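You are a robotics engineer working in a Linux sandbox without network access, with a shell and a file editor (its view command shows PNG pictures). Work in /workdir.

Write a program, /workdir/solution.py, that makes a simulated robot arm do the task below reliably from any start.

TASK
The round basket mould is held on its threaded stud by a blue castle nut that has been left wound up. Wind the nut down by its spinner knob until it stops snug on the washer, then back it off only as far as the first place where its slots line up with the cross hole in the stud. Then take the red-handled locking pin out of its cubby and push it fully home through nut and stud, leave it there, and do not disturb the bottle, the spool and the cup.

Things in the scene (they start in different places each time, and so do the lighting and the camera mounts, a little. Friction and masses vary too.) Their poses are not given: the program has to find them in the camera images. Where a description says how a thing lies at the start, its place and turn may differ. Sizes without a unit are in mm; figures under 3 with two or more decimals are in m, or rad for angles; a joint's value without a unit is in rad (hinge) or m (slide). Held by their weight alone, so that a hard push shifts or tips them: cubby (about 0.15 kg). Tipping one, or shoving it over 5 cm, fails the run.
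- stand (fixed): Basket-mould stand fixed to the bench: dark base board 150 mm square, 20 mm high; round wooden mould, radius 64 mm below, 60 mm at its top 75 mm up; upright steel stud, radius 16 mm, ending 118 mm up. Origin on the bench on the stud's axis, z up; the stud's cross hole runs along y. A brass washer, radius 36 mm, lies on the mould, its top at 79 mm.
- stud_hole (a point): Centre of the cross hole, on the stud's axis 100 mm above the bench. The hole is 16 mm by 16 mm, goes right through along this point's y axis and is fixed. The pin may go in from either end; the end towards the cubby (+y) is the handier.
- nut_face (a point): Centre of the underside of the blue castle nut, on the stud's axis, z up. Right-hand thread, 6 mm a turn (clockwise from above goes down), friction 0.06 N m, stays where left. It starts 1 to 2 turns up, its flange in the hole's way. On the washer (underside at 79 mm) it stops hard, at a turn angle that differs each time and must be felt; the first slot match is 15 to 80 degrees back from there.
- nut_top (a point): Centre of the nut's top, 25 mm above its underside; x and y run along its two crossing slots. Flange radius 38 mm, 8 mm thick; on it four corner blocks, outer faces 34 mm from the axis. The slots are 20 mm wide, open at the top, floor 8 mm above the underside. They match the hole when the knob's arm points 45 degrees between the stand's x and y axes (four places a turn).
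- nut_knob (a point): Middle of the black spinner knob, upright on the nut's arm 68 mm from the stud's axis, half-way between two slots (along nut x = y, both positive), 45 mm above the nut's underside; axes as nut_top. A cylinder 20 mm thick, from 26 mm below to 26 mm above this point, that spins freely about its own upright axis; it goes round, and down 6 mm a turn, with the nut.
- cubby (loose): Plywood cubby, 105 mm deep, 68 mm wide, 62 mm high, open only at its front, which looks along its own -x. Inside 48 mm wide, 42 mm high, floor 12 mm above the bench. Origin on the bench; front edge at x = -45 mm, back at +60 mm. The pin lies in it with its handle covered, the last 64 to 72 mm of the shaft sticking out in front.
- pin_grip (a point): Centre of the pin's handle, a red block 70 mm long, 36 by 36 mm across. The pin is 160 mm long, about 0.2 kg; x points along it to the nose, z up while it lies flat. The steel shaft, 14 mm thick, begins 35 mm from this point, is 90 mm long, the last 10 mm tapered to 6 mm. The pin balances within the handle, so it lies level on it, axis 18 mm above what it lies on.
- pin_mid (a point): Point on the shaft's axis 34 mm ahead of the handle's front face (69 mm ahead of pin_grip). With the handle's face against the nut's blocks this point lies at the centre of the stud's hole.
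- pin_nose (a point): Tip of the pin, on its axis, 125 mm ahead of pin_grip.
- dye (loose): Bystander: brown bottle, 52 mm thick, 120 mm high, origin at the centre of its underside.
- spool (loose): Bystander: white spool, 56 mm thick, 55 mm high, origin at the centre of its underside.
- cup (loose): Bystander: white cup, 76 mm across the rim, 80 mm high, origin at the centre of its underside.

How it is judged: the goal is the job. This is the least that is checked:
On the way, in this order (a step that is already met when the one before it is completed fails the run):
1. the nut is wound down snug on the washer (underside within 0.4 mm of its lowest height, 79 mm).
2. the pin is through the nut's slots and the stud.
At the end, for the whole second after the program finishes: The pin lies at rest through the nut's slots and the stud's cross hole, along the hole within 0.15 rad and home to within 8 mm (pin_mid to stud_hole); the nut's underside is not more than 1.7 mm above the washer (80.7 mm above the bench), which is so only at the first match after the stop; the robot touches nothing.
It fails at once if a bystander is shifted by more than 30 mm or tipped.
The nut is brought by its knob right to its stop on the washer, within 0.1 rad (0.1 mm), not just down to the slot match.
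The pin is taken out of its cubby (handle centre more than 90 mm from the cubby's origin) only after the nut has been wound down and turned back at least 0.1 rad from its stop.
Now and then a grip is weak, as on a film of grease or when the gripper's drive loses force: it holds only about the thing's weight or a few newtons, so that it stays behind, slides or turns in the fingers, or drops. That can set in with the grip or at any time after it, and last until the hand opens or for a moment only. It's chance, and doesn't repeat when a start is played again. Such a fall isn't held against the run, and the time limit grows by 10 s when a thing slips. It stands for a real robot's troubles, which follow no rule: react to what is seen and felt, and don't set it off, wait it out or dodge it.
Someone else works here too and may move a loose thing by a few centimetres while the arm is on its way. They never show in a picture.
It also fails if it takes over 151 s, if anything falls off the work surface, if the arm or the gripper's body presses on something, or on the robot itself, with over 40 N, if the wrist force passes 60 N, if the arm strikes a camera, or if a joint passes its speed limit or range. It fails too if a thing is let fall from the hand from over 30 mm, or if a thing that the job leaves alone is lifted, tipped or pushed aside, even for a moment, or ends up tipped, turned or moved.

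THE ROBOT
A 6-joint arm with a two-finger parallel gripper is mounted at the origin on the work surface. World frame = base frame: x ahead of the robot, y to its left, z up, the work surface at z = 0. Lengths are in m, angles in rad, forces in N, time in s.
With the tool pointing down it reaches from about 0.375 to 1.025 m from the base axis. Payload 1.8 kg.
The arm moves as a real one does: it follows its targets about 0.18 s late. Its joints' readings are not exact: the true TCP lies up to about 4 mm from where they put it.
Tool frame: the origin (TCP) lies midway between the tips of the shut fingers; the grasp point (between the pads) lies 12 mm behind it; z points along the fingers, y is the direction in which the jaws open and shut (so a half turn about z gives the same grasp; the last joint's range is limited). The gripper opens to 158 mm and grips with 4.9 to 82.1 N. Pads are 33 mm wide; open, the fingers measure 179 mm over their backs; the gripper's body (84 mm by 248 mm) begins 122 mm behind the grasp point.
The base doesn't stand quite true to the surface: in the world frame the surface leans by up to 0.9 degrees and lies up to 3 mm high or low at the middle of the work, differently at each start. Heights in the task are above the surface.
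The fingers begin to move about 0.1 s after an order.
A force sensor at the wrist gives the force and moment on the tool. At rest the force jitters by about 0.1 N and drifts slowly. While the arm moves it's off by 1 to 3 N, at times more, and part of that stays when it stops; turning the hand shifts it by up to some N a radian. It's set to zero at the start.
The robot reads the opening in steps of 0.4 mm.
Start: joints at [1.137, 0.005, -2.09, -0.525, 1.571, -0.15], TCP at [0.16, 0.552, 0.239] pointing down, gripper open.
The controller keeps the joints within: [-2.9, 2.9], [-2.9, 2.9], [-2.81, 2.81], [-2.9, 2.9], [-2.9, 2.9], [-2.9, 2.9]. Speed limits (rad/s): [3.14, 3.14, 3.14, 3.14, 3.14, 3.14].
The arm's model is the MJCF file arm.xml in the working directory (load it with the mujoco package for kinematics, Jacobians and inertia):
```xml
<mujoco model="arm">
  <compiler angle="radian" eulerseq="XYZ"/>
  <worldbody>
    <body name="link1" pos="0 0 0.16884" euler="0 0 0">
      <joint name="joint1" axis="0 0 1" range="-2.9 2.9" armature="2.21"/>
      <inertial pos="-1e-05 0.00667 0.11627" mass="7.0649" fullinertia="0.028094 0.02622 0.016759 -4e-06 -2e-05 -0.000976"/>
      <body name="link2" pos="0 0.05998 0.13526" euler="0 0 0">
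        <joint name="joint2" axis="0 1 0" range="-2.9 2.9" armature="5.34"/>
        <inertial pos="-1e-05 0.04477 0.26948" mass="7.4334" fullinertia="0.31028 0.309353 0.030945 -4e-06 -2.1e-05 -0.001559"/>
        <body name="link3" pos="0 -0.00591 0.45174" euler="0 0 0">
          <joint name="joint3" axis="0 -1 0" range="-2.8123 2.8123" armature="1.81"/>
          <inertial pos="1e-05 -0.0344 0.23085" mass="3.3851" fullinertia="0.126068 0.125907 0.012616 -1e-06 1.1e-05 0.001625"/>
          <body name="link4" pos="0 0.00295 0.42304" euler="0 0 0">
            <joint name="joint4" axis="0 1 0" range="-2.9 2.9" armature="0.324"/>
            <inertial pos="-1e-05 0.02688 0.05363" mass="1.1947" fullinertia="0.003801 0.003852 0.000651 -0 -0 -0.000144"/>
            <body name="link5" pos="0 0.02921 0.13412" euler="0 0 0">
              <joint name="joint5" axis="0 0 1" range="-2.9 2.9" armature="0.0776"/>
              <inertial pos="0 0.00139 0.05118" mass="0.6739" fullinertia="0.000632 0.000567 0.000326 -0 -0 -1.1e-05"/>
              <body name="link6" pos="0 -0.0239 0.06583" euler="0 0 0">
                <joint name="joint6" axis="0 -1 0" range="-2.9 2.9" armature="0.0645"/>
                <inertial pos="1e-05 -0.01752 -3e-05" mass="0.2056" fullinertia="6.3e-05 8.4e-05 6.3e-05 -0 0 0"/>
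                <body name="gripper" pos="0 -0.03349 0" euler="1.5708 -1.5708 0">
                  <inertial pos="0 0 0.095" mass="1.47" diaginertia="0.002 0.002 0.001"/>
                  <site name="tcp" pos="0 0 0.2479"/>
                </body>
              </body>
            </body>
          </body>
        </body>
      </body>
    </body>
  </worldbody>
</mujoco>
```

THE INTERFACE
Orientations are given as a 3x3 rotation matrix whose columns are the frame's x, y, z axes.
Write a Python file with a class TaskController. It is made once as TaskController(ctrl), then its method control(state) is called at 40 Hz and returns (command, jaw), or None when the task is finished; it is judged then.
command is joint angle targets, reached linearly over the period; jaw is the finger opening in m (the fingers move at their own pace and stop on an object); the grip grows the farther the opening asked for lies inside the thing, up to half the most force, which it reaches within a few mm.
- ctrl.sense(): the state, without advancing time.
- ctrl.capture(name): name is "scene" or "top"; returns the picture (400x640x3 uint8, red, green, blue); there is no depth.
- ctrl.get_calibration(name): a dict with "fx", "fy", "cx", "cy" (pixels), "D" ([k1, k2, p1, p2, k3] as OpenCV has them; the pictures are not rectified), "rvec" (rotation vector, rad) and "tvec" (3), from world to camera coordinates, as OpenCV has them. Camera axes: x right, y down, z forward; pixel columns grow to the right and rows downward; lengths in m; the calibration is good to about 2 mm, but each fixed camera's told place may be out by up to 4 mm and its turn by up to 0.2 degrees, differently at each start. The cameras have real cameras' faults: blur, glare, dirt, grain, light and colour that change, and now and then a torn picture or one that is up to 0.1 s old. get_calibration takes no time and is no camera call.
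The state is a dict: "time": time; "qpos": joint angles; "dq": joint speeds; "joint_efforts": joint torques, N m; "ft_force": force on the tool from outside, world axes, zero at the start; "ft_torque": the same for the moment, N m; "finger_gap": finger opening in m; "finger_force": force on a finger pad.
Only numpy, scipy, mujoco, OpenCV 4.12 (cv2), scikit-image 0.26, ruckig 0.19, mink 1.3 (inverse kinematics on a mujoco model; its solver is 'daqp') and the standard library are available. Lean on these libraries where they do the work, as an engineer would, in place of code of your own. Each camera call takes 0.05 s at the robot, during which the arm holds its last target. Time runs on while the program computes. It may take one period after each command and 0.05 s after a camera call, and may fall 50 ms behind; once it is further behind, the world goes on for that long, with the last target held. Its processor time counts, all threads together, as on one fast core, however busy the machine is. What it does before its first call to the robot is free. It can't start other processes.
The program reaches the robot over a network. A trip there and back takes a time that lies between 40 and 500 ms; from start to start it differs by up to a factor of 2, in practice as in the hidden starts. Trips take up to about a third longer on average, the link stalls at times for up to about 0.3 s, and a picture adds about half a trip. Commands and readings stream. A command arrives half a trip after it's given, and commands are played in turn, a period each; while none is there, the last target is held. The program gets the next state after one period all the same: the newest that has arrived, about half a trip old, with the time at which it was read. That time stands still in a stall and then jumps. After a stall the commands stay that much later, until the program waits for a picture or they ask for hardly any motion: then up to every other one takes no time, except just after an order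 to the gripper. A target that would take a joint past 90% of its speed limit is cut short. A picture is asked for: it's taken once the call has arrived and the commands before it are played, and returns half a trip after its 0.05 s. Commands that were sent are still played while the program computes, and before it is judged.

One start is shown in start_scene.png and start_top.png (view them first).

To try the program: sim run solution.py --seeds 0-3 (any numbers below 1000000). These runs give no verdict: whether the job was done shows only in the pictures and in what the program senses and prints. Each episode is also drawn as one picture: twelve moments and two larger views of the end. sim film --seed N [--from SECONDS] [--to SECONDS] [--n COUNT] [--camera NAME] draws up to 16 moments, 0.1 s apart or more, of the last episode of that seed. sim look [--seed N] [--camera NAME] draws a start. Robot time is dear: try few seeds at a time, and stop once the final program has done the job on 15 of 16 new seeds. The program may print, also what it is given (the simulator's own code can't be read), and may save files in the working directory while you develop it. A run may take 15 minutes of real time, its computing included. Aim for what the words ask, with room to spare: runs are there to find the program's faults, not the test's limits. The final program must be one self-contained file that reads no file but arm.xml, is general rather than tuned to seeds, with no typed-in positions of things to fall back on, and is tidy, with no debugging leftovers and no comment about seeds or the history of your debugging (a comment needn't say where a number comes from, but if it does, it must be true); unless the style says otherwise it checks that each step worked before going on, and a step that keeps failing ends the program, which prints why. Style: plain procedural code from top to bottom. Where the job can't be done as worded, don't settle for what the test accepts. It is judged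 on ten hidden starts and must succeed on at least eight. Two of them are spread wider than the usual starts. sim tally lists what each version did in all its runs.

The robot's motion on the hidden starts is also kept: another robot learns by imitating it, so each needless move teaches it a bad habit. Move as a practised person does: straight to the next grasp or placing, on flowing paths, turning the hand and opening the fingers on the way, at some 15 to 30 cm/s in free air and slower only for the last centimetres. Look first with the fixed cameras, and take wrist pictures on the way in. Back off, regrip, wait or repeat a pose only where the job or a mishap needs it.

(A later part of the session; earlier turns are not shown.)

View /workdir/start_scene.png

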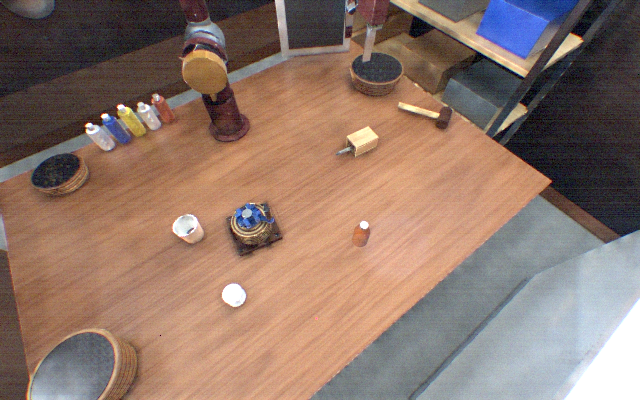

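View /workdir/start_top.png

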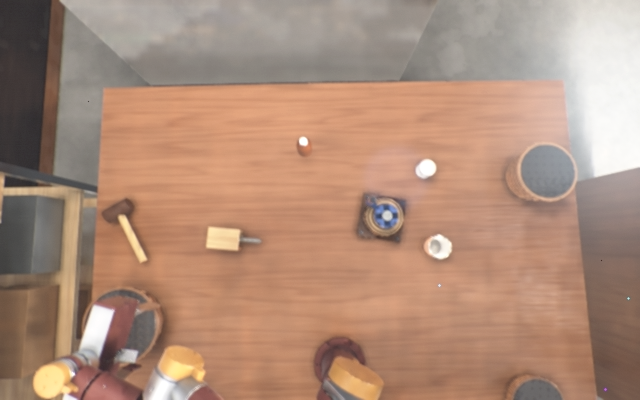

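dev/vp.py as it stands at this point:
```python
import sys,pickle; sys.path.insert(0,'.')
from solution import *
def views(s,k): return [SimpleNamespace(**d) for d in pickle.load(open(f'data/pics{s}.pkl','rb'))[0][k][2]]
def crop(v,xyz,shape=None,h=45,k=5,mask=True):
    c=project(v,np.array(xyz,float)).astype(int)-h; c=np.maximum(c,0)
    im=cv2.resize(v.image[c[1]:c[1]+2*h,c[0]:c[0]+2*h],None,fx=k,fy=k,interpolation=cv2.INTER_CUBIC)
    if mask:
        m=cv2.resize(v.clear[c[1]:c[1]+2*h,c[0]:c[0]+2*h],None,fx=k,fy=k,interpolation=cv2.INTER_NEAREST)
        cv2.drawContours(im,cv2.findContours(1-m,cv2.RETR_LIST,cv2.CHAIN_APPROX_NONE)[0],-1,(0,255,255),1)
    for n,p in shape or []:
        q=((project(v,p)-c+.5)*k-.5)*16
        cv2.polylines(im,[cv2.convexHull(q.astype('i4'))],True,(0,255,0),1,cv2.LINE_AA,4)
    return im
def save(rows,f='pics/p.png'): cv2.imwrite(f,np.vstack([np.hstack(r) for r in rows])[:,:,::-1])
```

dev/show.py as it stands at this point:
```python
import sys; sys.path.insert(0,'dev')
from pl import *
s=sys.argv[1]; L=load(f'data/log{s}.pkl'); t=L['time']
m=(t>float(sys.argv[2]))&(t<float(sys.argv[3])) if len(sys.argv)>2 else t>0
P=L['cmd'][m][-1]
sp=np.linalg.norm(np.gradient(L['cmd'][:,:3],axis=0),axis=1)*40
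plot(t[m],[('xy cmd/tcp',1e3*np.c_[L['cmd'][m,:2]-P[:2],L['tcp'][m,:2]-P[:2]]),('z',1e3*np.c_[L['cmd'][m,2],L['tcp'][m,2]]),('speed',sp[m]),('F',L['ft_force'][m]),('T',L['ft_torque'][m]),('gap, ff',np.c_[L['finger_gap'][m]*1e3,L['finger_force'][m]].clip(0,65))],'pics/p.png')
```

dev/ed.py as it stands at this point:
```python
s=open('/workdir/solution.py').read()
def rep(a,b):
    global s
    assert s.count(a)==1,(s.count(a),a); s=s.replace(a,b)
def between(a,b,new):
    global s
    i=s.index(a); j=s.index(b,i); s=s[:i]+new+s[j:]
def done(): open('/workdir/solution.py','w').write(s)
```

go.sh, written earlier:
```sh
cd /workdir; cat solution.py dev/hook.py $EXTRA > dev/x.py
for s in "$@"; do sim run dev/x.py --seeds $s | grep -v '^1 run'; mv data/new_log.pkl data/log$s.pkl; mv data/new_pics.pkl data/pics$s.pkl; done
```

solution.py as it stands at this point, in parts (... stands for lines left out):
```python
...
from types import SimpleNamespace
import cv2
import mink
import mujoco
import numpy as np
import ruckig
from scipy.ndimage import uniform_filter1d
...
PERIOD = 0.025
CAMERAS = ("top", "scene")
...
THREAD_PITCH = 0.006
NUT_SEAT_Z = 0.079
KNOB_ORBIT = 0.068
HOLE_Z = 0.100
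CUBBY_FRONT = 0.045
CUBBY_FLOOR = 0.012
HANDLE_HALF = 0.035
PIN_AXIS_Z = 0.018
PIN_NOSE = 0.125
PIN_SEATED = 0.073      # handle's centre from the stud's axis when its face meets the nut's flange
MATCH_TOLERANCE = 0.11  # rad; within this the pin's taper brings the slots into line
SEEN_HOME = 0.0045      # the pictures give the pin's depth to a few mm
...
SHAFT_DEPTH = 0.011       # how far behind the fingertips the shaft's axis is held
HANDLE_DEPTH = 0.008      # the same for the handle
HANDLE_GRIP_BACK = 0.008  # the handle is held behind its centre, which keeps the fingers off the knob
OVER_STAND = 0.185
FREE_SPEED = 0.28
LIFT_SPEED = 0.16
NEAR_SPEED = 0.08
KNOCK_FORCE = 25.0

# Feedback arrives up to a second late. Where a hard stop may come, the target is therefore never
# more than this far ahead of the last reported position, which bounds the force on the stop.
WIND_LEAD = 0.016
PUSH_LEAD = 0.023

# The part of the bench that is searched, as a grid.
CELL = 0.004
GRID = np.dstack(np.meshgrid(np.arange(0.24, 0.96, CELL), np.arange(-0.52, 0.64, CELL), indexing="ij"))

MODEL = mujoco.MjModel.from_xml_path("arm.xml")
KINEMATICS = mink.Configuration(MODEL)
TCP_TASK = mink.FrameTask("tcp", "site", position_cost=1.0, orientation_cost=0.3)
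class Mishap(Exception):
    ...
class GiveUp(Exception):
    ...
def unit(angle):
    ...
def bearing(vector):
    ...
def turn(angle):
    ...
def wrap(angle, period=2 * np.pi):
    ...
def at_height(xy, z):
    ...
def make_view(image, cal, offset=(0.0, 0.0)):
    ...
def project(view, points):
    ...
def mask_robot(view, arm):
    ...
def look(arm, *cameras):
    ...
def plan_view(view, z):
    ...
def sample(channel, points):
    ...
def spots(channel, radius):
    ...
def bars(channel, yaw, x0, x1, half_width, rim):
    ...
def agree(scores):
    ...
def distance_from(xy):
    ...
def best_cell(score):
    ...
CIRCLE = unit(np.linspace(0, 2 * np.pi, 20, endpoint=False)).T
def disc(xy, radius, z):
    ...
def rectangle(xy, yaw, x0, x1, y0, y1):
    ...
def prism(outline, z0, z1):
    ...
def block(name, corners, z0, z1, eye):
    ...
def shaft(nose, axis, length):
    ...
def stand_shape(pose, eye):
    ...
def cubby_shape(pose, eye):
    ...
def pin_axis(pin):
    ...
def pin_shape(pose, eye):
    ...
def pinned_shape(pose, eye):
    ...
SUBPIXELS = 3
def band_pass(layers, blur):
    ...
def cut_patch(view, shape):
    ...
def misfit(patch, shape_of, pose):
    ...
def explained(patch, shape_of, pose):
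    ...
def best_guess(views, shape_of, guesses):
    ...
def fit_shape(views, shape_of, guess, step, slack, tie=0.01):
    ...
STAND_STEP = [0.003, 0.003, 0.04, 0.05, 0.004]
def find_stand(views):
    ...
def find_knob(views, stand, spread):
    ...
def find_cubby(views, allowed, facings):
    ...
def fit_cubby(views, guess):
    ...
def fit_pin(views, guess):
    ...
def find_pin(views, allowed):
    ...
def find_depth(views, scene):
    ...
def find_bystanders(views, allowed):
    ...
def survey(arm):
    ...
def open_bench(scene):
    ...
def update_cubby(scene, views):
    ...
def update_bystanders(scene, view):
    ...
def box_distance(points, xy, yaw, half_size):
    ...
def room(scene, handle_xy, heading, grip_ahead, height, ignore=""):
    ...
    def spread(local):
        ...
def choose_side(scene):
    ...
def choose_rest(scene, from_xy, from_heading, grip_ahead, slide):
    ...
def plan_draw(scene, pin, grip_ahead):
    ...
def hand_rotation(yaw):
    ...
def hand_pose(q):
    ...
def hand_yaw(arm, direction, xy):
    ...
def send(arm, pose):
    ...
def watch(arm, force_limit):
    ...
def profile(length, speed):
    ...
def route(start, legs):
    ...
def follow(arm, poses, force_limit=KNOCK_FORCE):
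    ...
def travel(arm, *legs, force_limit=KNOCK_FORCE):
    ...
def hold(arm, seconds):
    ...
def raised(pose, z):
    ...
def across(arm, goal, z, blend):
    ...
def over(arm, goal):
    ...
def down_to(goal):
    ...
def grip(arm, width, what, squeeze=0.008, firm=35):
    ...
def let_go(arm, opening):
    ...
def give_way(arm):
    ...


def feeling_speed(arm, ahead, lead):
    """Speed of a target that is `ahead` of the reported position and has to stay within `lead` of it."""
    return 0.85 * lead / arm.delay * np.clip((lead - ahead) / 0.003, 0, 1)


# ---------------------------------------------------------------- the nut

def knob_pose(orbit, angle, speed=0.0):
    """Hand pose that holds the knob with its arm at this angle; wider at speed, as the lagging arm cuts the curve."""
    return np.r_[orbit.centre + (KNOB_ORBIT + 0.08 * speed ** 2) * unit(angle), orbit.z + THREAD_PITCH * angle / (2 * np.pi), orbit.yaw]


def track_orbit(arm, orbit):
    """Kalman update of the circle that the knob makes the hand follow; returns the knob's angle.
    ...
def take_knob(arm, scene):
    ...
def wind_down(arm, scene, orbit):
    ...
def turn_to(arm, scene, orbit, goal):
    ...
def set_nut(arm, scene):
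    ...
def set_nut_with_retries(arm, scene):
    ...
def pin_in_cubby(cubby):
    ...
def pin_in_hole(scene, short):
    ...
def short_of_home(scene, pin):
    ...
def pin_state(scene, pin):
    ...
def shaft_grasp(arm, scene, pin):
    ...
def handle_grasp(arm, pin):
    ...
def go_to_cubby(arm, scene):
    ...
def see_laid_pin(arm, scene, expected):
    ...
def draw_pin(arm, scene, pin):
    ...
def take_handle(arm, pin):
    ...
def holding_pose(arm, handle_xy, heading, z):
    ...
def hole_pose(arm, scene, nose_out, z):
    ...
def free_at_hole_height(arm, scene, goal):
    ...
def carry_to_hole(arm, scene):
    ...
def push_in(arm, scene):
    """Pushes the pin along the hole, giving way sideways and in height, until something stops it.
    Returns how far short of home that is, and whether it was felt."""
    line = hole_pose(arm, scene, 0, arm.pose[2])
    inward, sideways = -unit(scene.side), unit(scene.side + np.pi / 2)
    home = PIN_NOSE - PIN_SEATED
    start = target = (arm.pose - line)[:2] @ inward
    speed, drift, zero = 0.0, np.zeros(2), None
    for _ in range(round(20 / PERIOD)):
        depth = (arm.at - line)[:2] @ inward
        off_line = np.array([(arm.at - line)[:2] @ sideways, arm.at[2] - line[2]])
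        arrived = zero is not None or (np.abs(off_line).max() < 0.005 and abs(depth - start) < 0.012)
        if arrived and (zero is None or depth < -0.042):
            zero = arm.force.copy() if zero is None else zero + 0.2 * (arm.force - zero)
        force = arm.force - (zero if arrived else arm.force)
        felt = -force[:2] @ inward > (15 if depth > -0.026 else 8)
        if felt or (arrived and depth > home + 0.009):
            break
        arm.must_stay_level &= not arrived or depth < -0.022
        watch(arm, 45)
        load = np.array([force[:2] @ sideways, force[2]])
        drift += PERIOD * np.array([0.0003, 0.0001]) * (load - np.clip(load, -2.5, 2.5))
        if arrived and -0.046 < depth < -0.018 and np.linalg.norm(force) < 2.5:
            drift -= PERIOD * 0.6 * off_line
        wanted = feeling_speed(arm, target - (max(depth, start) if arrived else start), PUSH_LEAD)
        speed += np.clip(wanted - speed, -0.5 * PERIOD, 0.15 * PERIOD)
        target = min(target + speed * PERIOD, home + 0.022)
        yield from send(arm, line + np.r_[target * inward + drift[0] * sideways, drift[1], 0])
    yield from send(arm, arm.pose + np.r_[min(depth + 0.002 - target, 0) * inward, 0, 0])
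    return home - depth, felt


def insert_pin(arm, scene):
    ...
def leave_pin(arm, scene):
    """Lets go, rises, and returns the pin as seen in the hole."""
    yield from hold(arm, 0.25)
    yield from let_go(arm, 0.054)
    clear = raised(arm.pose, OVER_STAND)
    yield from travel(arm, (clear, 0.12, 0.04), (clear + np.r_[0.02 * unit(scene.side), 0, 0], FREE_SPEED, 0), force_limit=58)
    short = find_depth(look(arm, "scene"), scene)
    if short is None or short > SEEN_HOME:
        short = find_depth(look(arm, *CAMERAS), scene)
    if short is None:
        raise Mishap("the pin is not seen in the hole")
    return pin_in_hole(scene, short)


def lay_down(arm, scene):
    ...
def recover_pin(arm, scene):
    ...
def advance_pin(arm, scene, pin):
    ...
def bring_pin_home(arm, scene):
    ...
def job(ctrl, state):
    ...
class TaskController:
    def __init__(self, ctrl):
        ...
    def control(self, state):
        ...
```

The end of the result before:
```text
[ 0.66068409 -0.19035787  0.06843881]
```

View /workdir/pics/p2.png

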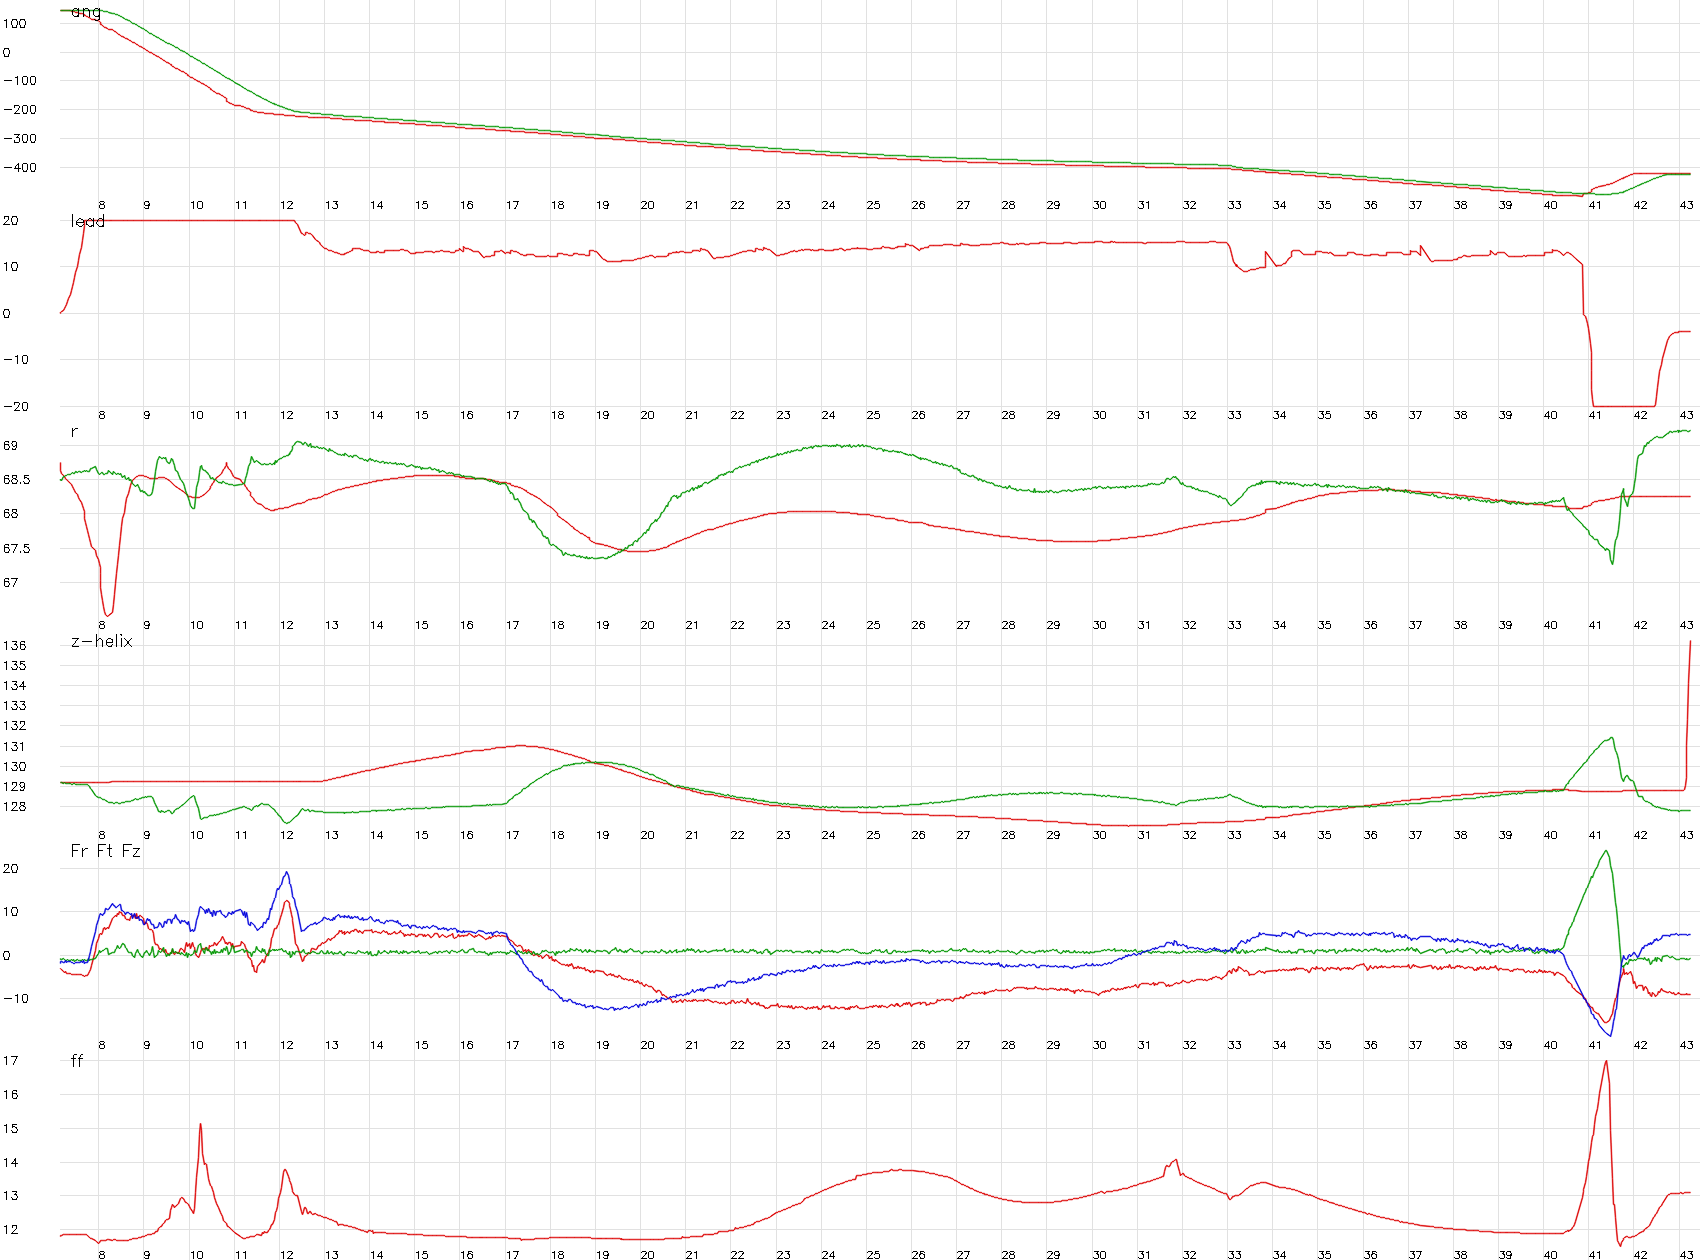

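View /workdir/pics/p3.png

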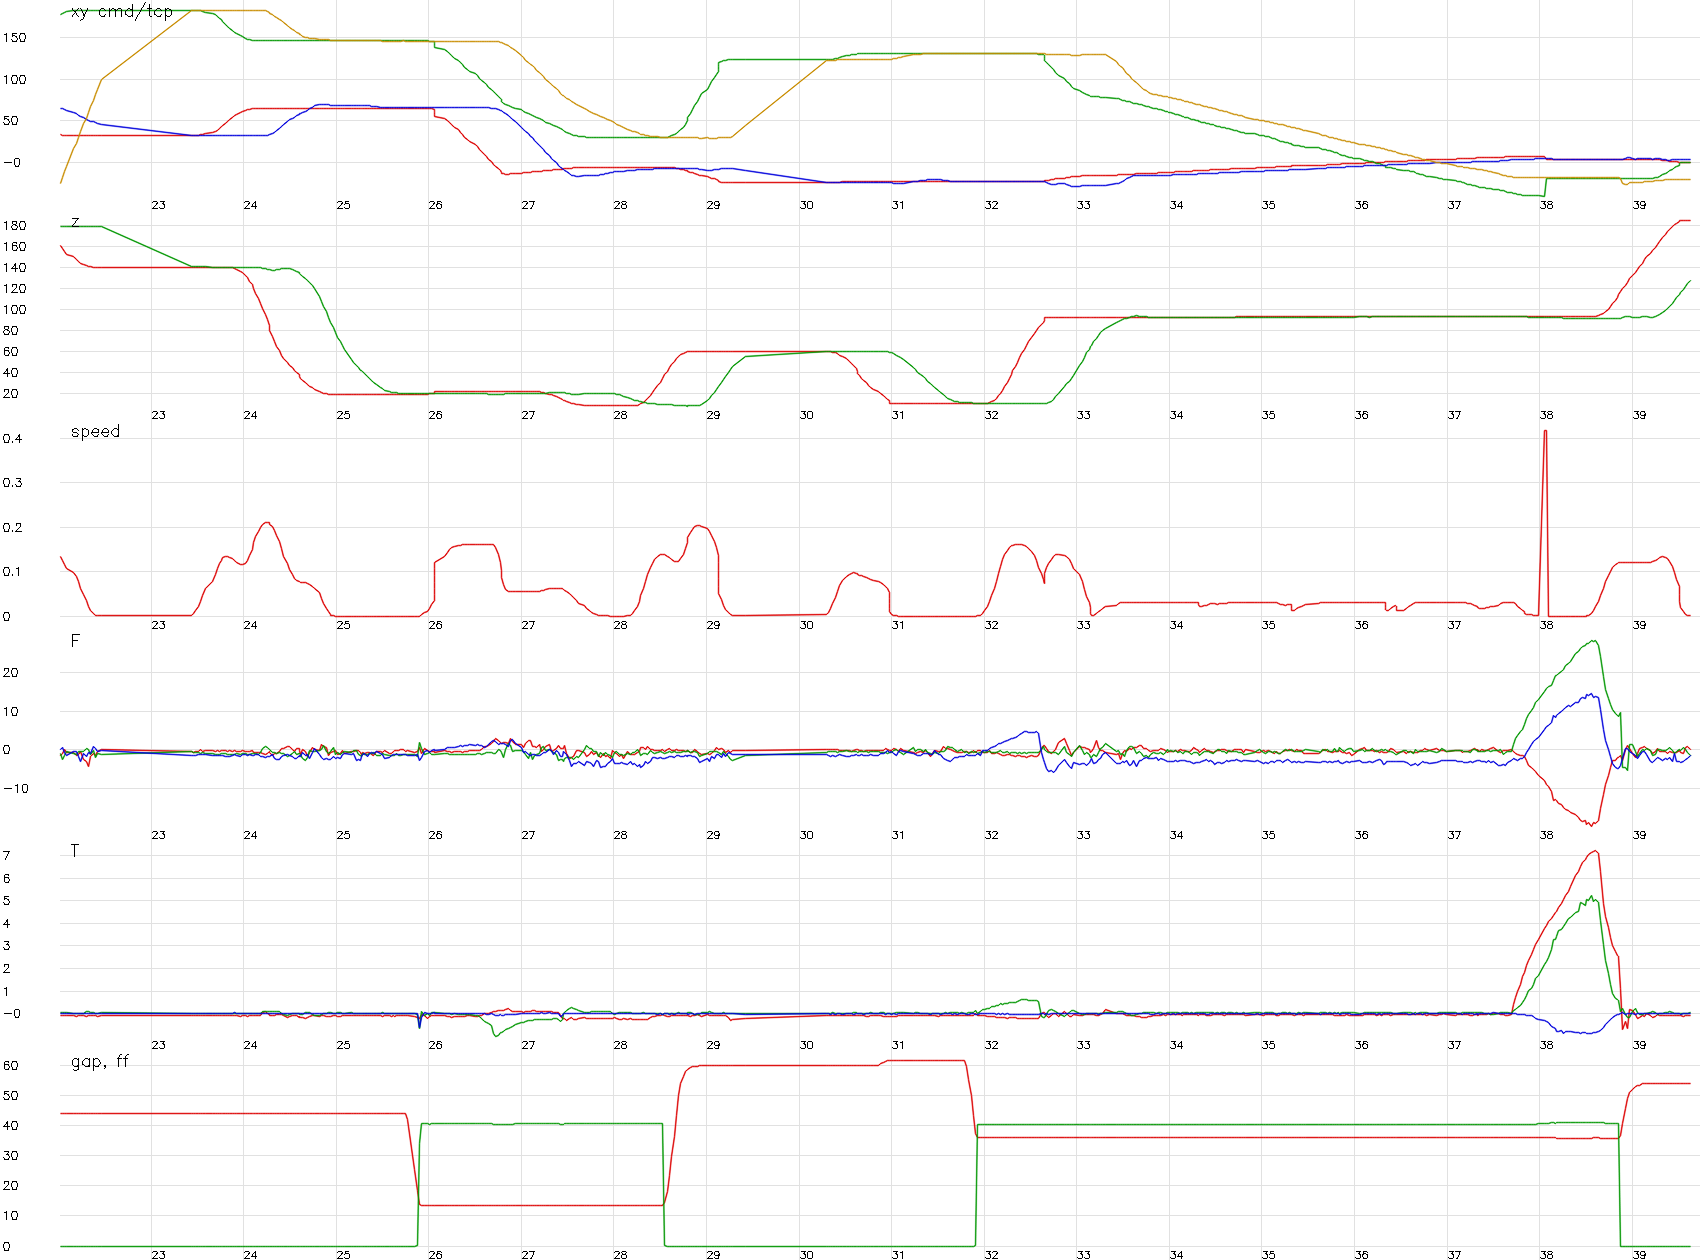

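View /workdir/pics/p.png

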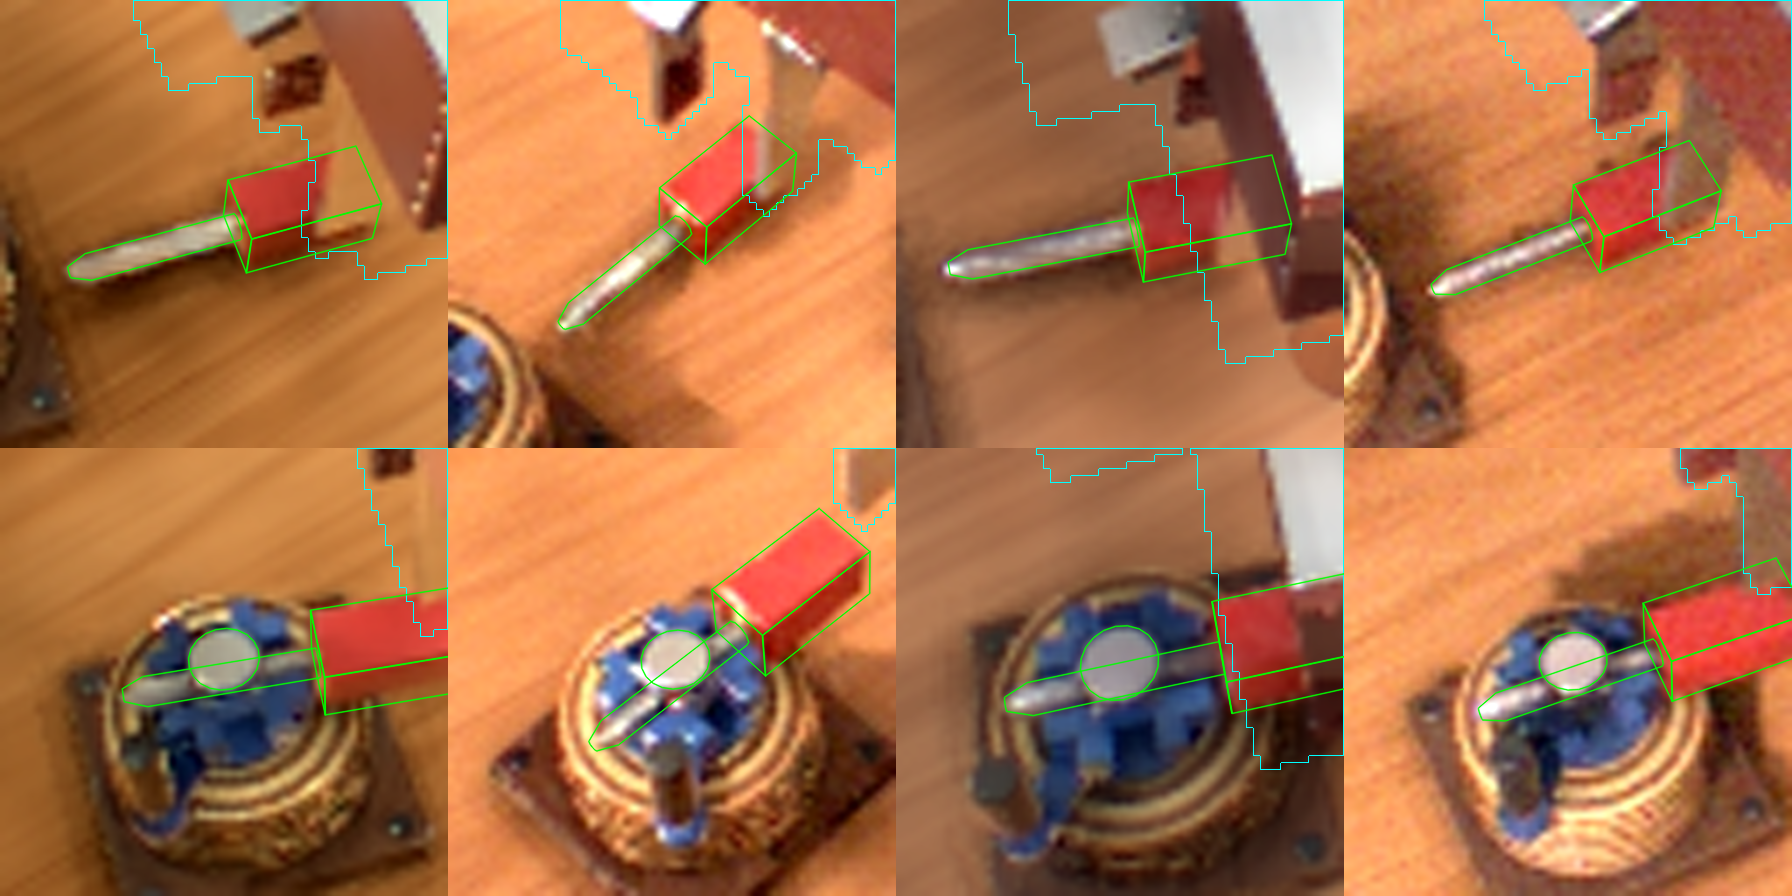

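```bash
cd /workdir; cat > dev/ang.py <<'E'
import sys; sys.path.insert(0,'dev')
from vp import *
def shp(pose,eye):
    xy,(side,short,rise)=pose[:2],pose[5:]
    pin=np.r_[xy+(PIN_SEATED+short)*unit(side),HOLE_Z-rise*.073,side+np.pi,rise]
    stand,parts=stand_shape(pose[:5],eye),pin_shape(pin,eye)
    steel=[p for p in parts if p[0]=="shaft"]; handle=[p for p in parts if p[0]!="shaft"]
    lugs=next(i for i,(n,_) in enumerate(stand) if n=="crank")
    return stand[:lugs]+steel+stand[lugs:-2]+handle+stand[-2:]
def measure(V,st,side):
    p,_,sh=fit_shape(V,shp,np.r_[st,side,0,.05],STAND_STEP+[.04,.003,.05],[.003,.003,0,.1,0,.3,.05,.3],tie=.001)
    p,_,sh=fit_shape(V,shp,p,STAND_STEP+[.04,.003,.05],[.003,.003,0,.1,0,.3,.05,.3],tie=.001)
    return p,sh
if __name__=='__main__':
  R=[[],[]]
  for s,ks in ((0,(6,8,10)),(11,(7,9,11,17))):
    P,E=pickle.load(open(f'data/pics{s}.pkl','rb'))
    st=[e for e in E if e[0]=='set'][0][1]; side=[e for e in E if e[0]=='choose_side'][0][2]
    for k in ks:
        V=views(s,k)
        for v in V: v.clear[:]=cv2.dilate(v.clear,np.ones((7,7),'u1'))
        p,sh=measure(V,st,side); print(s,k,'yaw %.3f short %.4f rise %.3f'%(p[5]-side,p[6],p[7]),sh)
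        if k in ks[:2]:
            for r,v in zip(R,V): r.append(crop(v,[*p[:2],.1],[x for x in shp(p,v.eye) if x[0][:4] in('hand','shaf','stud','boar')],h=32,k=7,mask=False))
  save(R)
E
python dev/ang.py; python dev/show.py 2 37 45; cp pics/p.png pics/p2.png; python dev/ang.py >/dev/null
```

View /workdir/pics/p.png

View /workdir/pics/p2.png

```text
0 6 yaw 0.091 short 0.0008 rise 0.185 [0.5304384  0.45750725]
0 8 yaw -0.013 short 0.0010 rise 0.187 [0.5388267  0.43268955]
0 10 yaw -0.009 short 0.0018 rise 0.152 [0.5300186  0.46120846]
11 7 yaw -0.046 short 0.0000 rise 0.160 [0.71372503 0.4347192 ]
11 9 yaw -0.044 short -0.0004 rise 0.148 [0.6361538 0.4389994]
11 11 yaw -0.038 short -0.0002 rise 0.137 [0.59374076 0.44156772]
11 17 yaw 0.044 short -0.0011 rise 0.162 [0.6348642  0.48765886]
```

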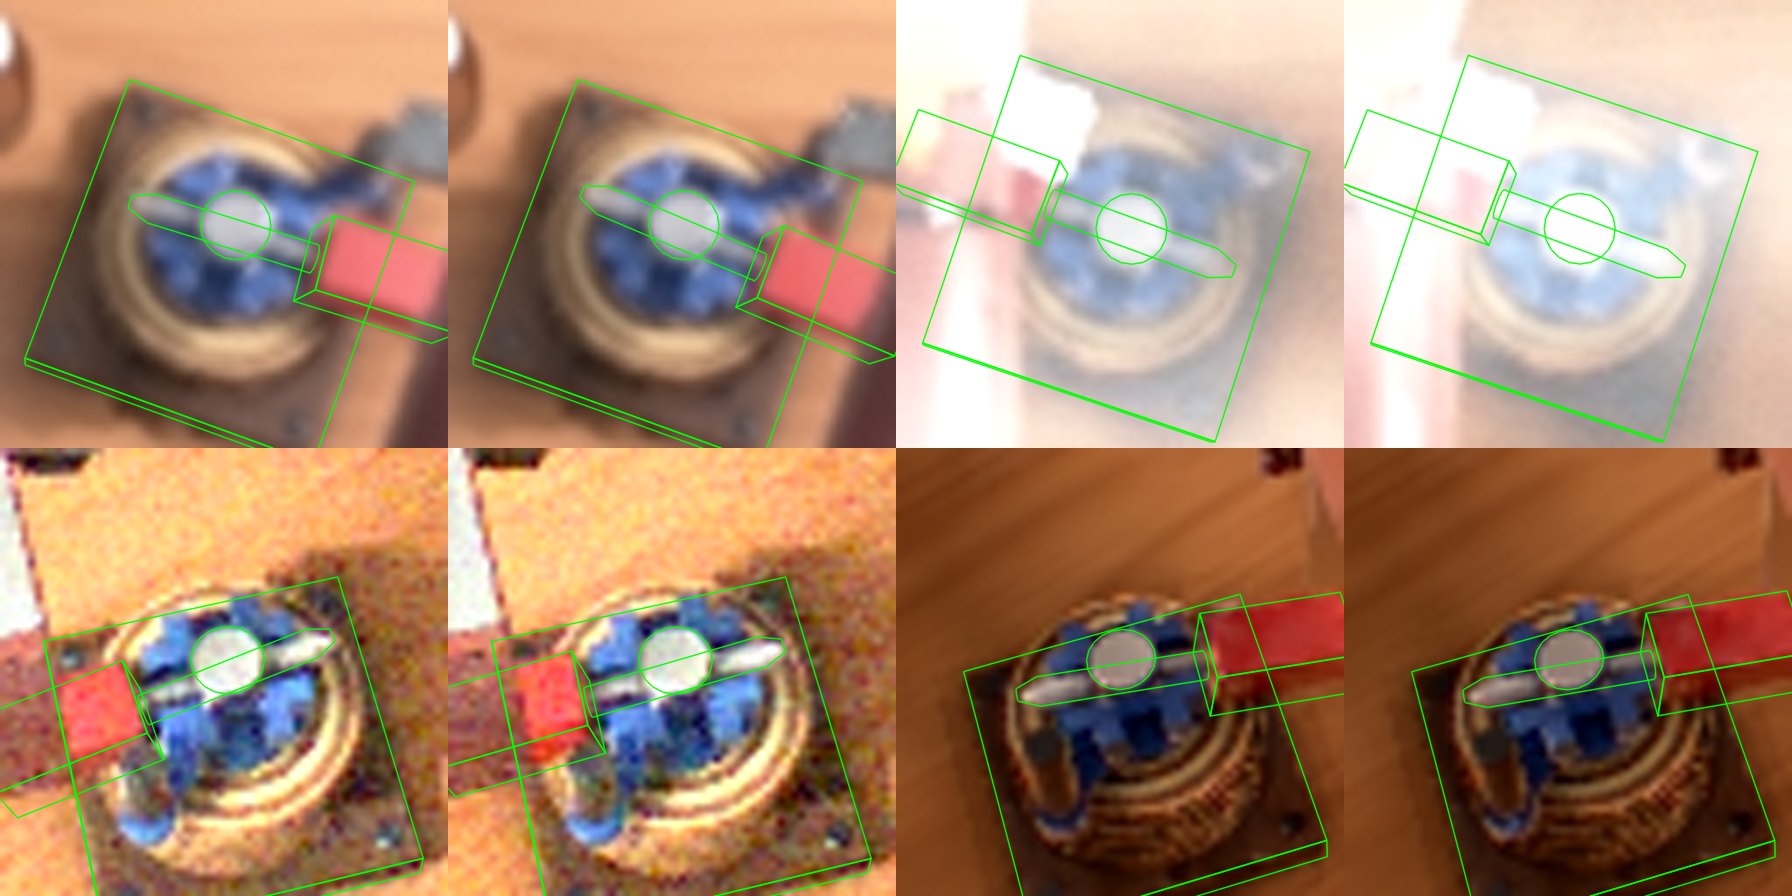

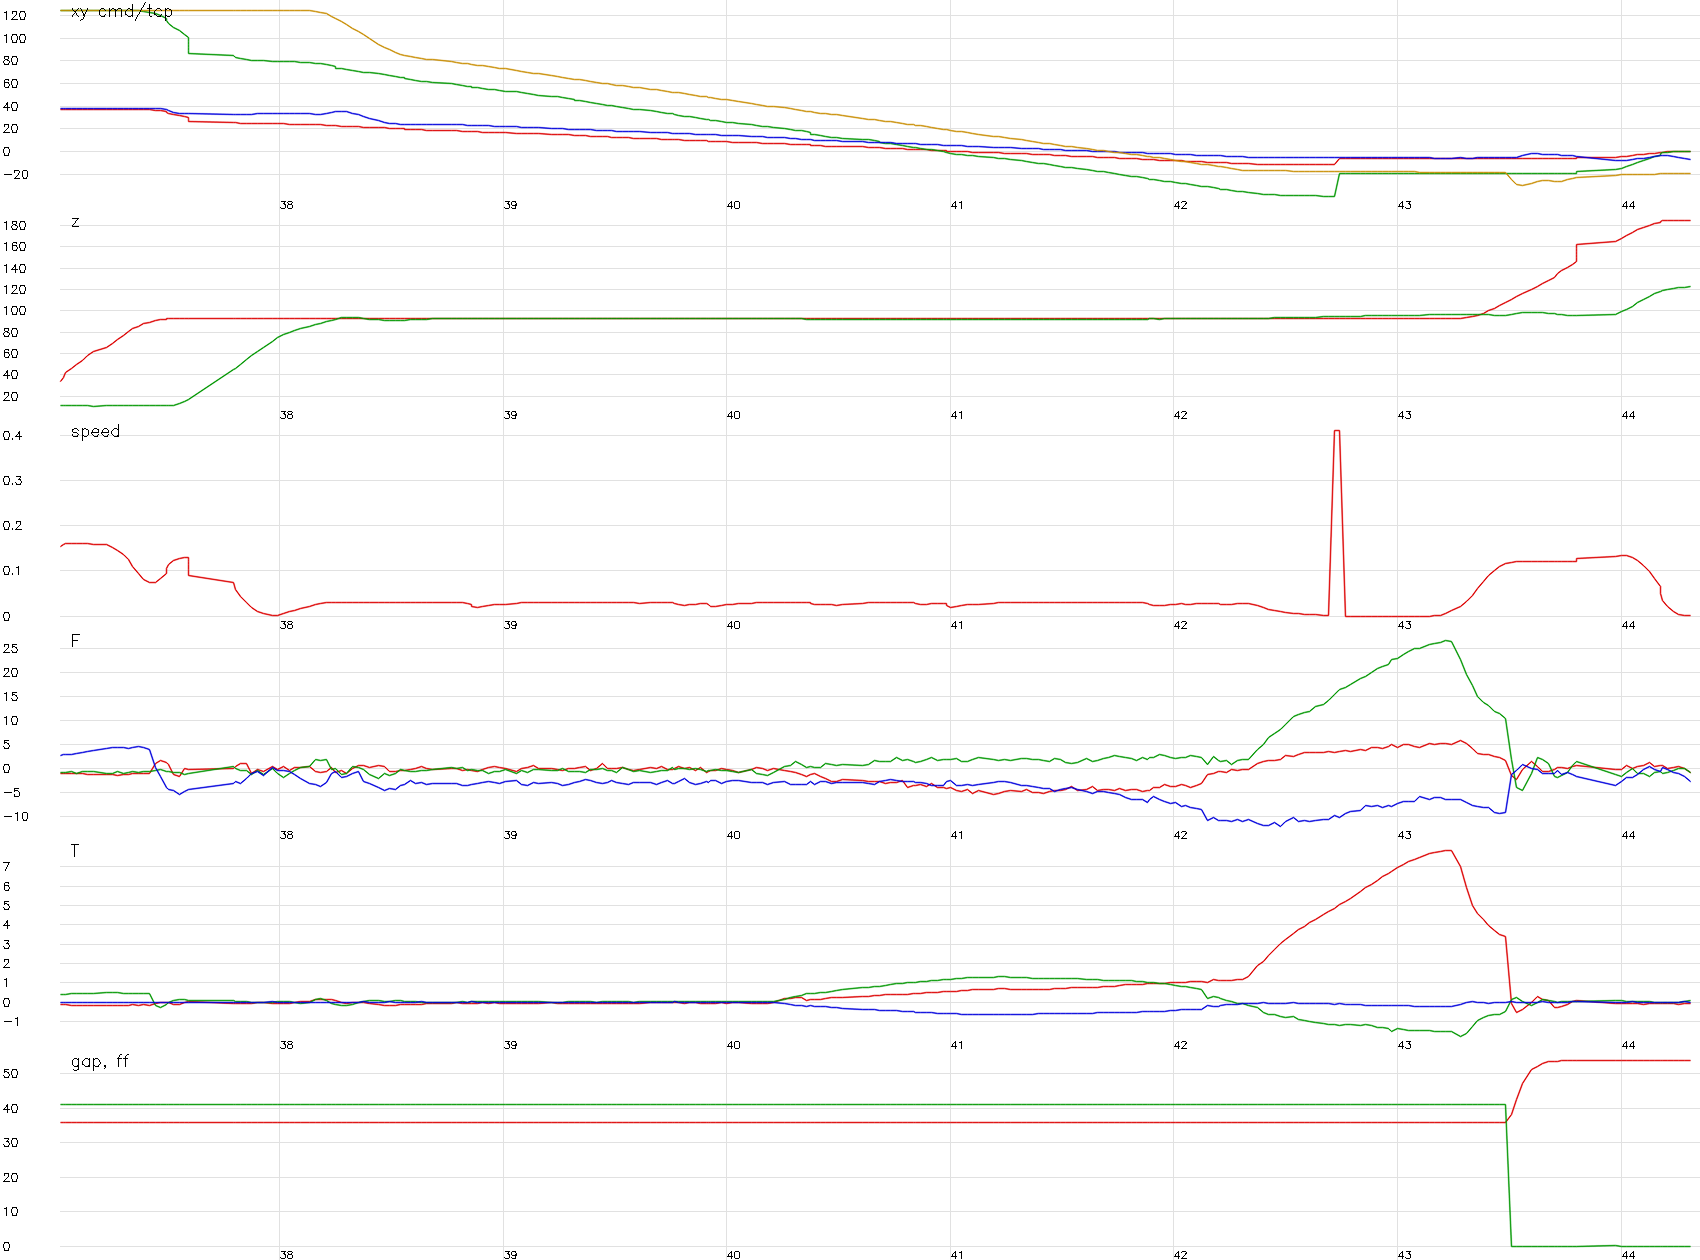

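```bash
cd /workdir; python - <<'E'
import sys; sys.path.insert(0,'dev')
from ed import *
between('''    """Speed of a target that is''',"\n\n# ---------------------------------------------------------------- the nut",'''    """Speed of a target that is `ahead` of the reported position and is to stay within `lead` of it.
    It creeps on a little beyond that, which frees a joint that sticks."""
    return 0.85 * lead / arm.delay * np.interp(ahead / lead, [0.85, 1.0, 1.2, 1.3], [1, 0.5, 0.5, 0])
''')
rep("WIND_LEAD = 0.016","WIND_LEAD = 0.017")
rep("felt = -force[:2] @ inward > (15 if depth > -0.026 else 8)","felt = -force[:2] @ inward > (15 if -0.026 < depth < home - 0.007 else 9)")
rep('''        wanted = feeling_speed(arm, target - (max(depth, start) if arrived else start), PUSH_LEAD)
''','''        wanted = feeling_speed(arm, target - (max(depth, start) if arrived else start), PUSH_LEAD)
        wanted *= np.interp(target - home, [-0.008, 0.002], [1, 0.4])
''')
rep("min(depth + 0.002 - target, 0)","min(depth - target, 0)")
rep("    yield from hold(arm, 0.25)\n    yield from let_go(arm, 0.054)","    yield from hold(arm, 0.4)\n    yield from let_go(arm, 0.054)")
done()
E
cat > dev/clear.py <<'E'

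_bph=bring_pin_home
def bring_pin_home(arm,scene):
    yield from _bph(arm,scene)
    yield from travel(arm,*across(arm,np.r_[.40,.38,.25,1.5],.25,0)); yield from hold(arm,.3)
    look(arm,*CAMERAS); look(arm,*CAMERAS)
E
EXTRA=dev/clear.py bash dev/go.sh 2 3; python - <<'E'
import sys; sys.path.insert(0,'dev')
from ang import *
R=[[],[]]
for s in (2,3):
    P,E=pickle.load(open(f'data/pics{s}.pkl','rb'))
    st=[e for e in E if e[0]=='set'][0][1]; side=[e for e in E if e[0]=='choose_side'][0][2]
    for k in (-2,-1):
        V=views(s,k); p,sh=measure(V,st,side); print(s,k,'yaw %.3f short %.4f rise %.3f'%(p[5]-side,p[6],p[7]),sh)
        for r,v in zip(R,V): r.append(crop(v,[*(p[:2]+.02*unit(side)),.1],[x for x in shp(p,v.eye) if x[0][:4] in('hand','shaf','stud')] if k==-1 else None,h=32,k=7,mask=False))
save(R)
E
```

View /workdir/pics/p.png

```text
seed 2: ran (51.54 s, 1.02 s of it while the program computed)
  peaks (forces smoothed over 0.04 s; joint_speed as a share of its limit): {'wrist_N': 35.78, 'joint_speed': 0.33}
  printed:
          find_stand (array([ 0.525 , -0.0461, -0.2865,  6.2973,  0.0875]), array([0.5016, 0.5352], dtype=float32)) cpu 0.25
          find_cubby (array([0.5412, 0.3664, 4.9296, 0.1106, 0.0027, 0.0193]), np.float32(0.73537743)) cpu 0.38
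      0.0-  6.4 take_knob peak 6 
      6.4- 21.4 wind_down peak 22 -2.3600682983879073
       turns 1.378 true z 87.3 seen z 87.5  centre err [ 0.2 -0. ] backoff deg 73.8
     21.4- 23.5 turn_to peak 36 
      0.0- 23.7 set_nut peak 36 
       match -1.071886493107674 [ 0.5252 -0.0461 -0.2865 -1.0483  0.0802]
          find_knob -1.0325571686586095 cpu 0.04
          find_cubby (array([0.5392, 0.3668, 4.941 , 0.113 , 0.001 , 0.0017]), np.float32(0.5892525)) cpu 0.12
     23.7- 26.1 go_to_cubby peak 7 
          choose_side 1.2843079970846711 cpu 0.00
          plan_draw (array([0.5599, 0.2748]), np.float64(4.955973420617883), (array([0.5873, 0.1649]), np.float64(4.425900650674464), np.float64(0.09446142664050061))) cpu 0.06
          fit_pin (array([0.5878, 0.1653, 0.018 , 4.4049, 0.    ]), np.float32(0.71424294)) cpu 0.01
     26.1- 32.9 draw_pin peak 5 [0.5878 0.1653 0.018  4.4049 0.    ]
     32.9- 35.4 take_handle peak 3 
     35.4- 36.8 carry_to_hole peak 6 
     36.8- 42.1 push_in peak 15 (np.float64(0.0003416848993842425), np.True_)
       end tcp [0.5473 0.0321 0.0935 1.2873] F [  2.6   8.4 -11.8]
          fit_shape (array([ 0.5253, -0.0462, -0.2865, -1.0417,  0.0802,  1.1722,  0.0024]), array([0.4386], dtype=float32)) cpu 0.22
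     42.1- 43.8 leave_pin peak 18 [0.5465 0.0262 0.097  4.4259 0.    ]
    Done: the nut is set and the pin is home.
    slack: [('draw_pin', 29.5)] [('draw_pin', 29.5)] 1
seed 2 drawn, picture: /workdir/pics/film_24_2.png
seed 3: ran (60.64 s, 0.76 s of it while the program computed)
  peaks (forces smoothed over 0.04 s; joint_speed as a share of its limit): {'wrist_N': 32.43, 'joint_speed': 0.25}
  printed:
          find_stand (array([ 0.5839, -0.0951,  0.0623,  2.2866,  0.0898]), array([0.7661, 0.6248], dtype=float32)) cpu 0.21
          find_cubby (array([ 0.4215,  0.3597,  4.5776,  0.1117, -0.0008, -0.0043]), np.float32(0.7949078)) cpu 0.31
      0.0-  5.8 take_knob peak 4 
      5.8- 28.6 wind_down peak 17 -8.205380571566895
       turns 1.670 true z 89.0 seen z 89.8  centre err [-2.2 -2.3] backoff deg 68.7
     28.6- 31.6 turn_to peak 33 
      0.0- 31.8 set_nut peak 33 
       match -7.006282965367149 [ 0.5816 -0.0953  0.0623 -7.0462  0.0801]
          find_knob -7.008902396943199 cpu 0.07
          find_cubby (array([ 0.4185,  0.3583,  4.5557,  0.1081,  0.0008, -0.021 ]), np.float32(0.6142417)) cpu 0.12
     31.8- 34.7 go_to_cubby peak 8 
          choose_side 1.633096832004783 cpu 0.00
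          plan_draw (array([0.4071, 0.2647]), np.float64(4.522978152506286), (array([0.5679, 0.1243]), np.float64(4.7746894855945765), np.float64(0.14067564320958514))) cpu 0.05
          fit_pin (array([0.5658, 0.1241, 0.018 , 4.7592, 0.    ]), np.float32(0.47026813)) cpu 0.05
     34.7- 42.2 draw_pin peak 5 [0.5658 0.1241 0.018  4.7592 0.    ]
     42.2- 44.7 take_handle peak 2 
     44.7- 46.0 carry_to_hole peak 4 
     46.0- 50.9 push_in peak 14 (np.float64(-0.0005506032782402054), np.True_)
       end tcp [ 0.5763 -0.015   0.092   1.6333] F [-9.6  9.1  1.7]
          fit_shape (array([ 0.5812, -0.0952,  0.0623, -7.0168,  0.0801,  1.565 ,  0.0025]), array([0.4949], dtype=float32)) cpu 0.18
     50.9- 52.7 leave_pin peak 27 [ 0.5769 -0.0199  0.097   4.7747  0.    ]
    Done: the nut is set and the pin is home.
    slack: [('draw_pin', 38.0)] [('take_handle', 44.6)] 2
seed 3 drawn, picture: /workdir/pics/film_25_3.png
2 -2 yaw -0.069 short 0.0007 rise 0.120 [0.5122349  0.46978366]
2 -1 yaw -0.068 short 0.0009 rise 0.125 [0.4950267 0.4695742]
3 -2 yaw -0.035 short -0.0003 rise 0.152 [0.67065156 0.5006257 ]
3 -1 yaw -0.032 short -0.0001 rise 0.146 [0.6683965  0.49769694]
```

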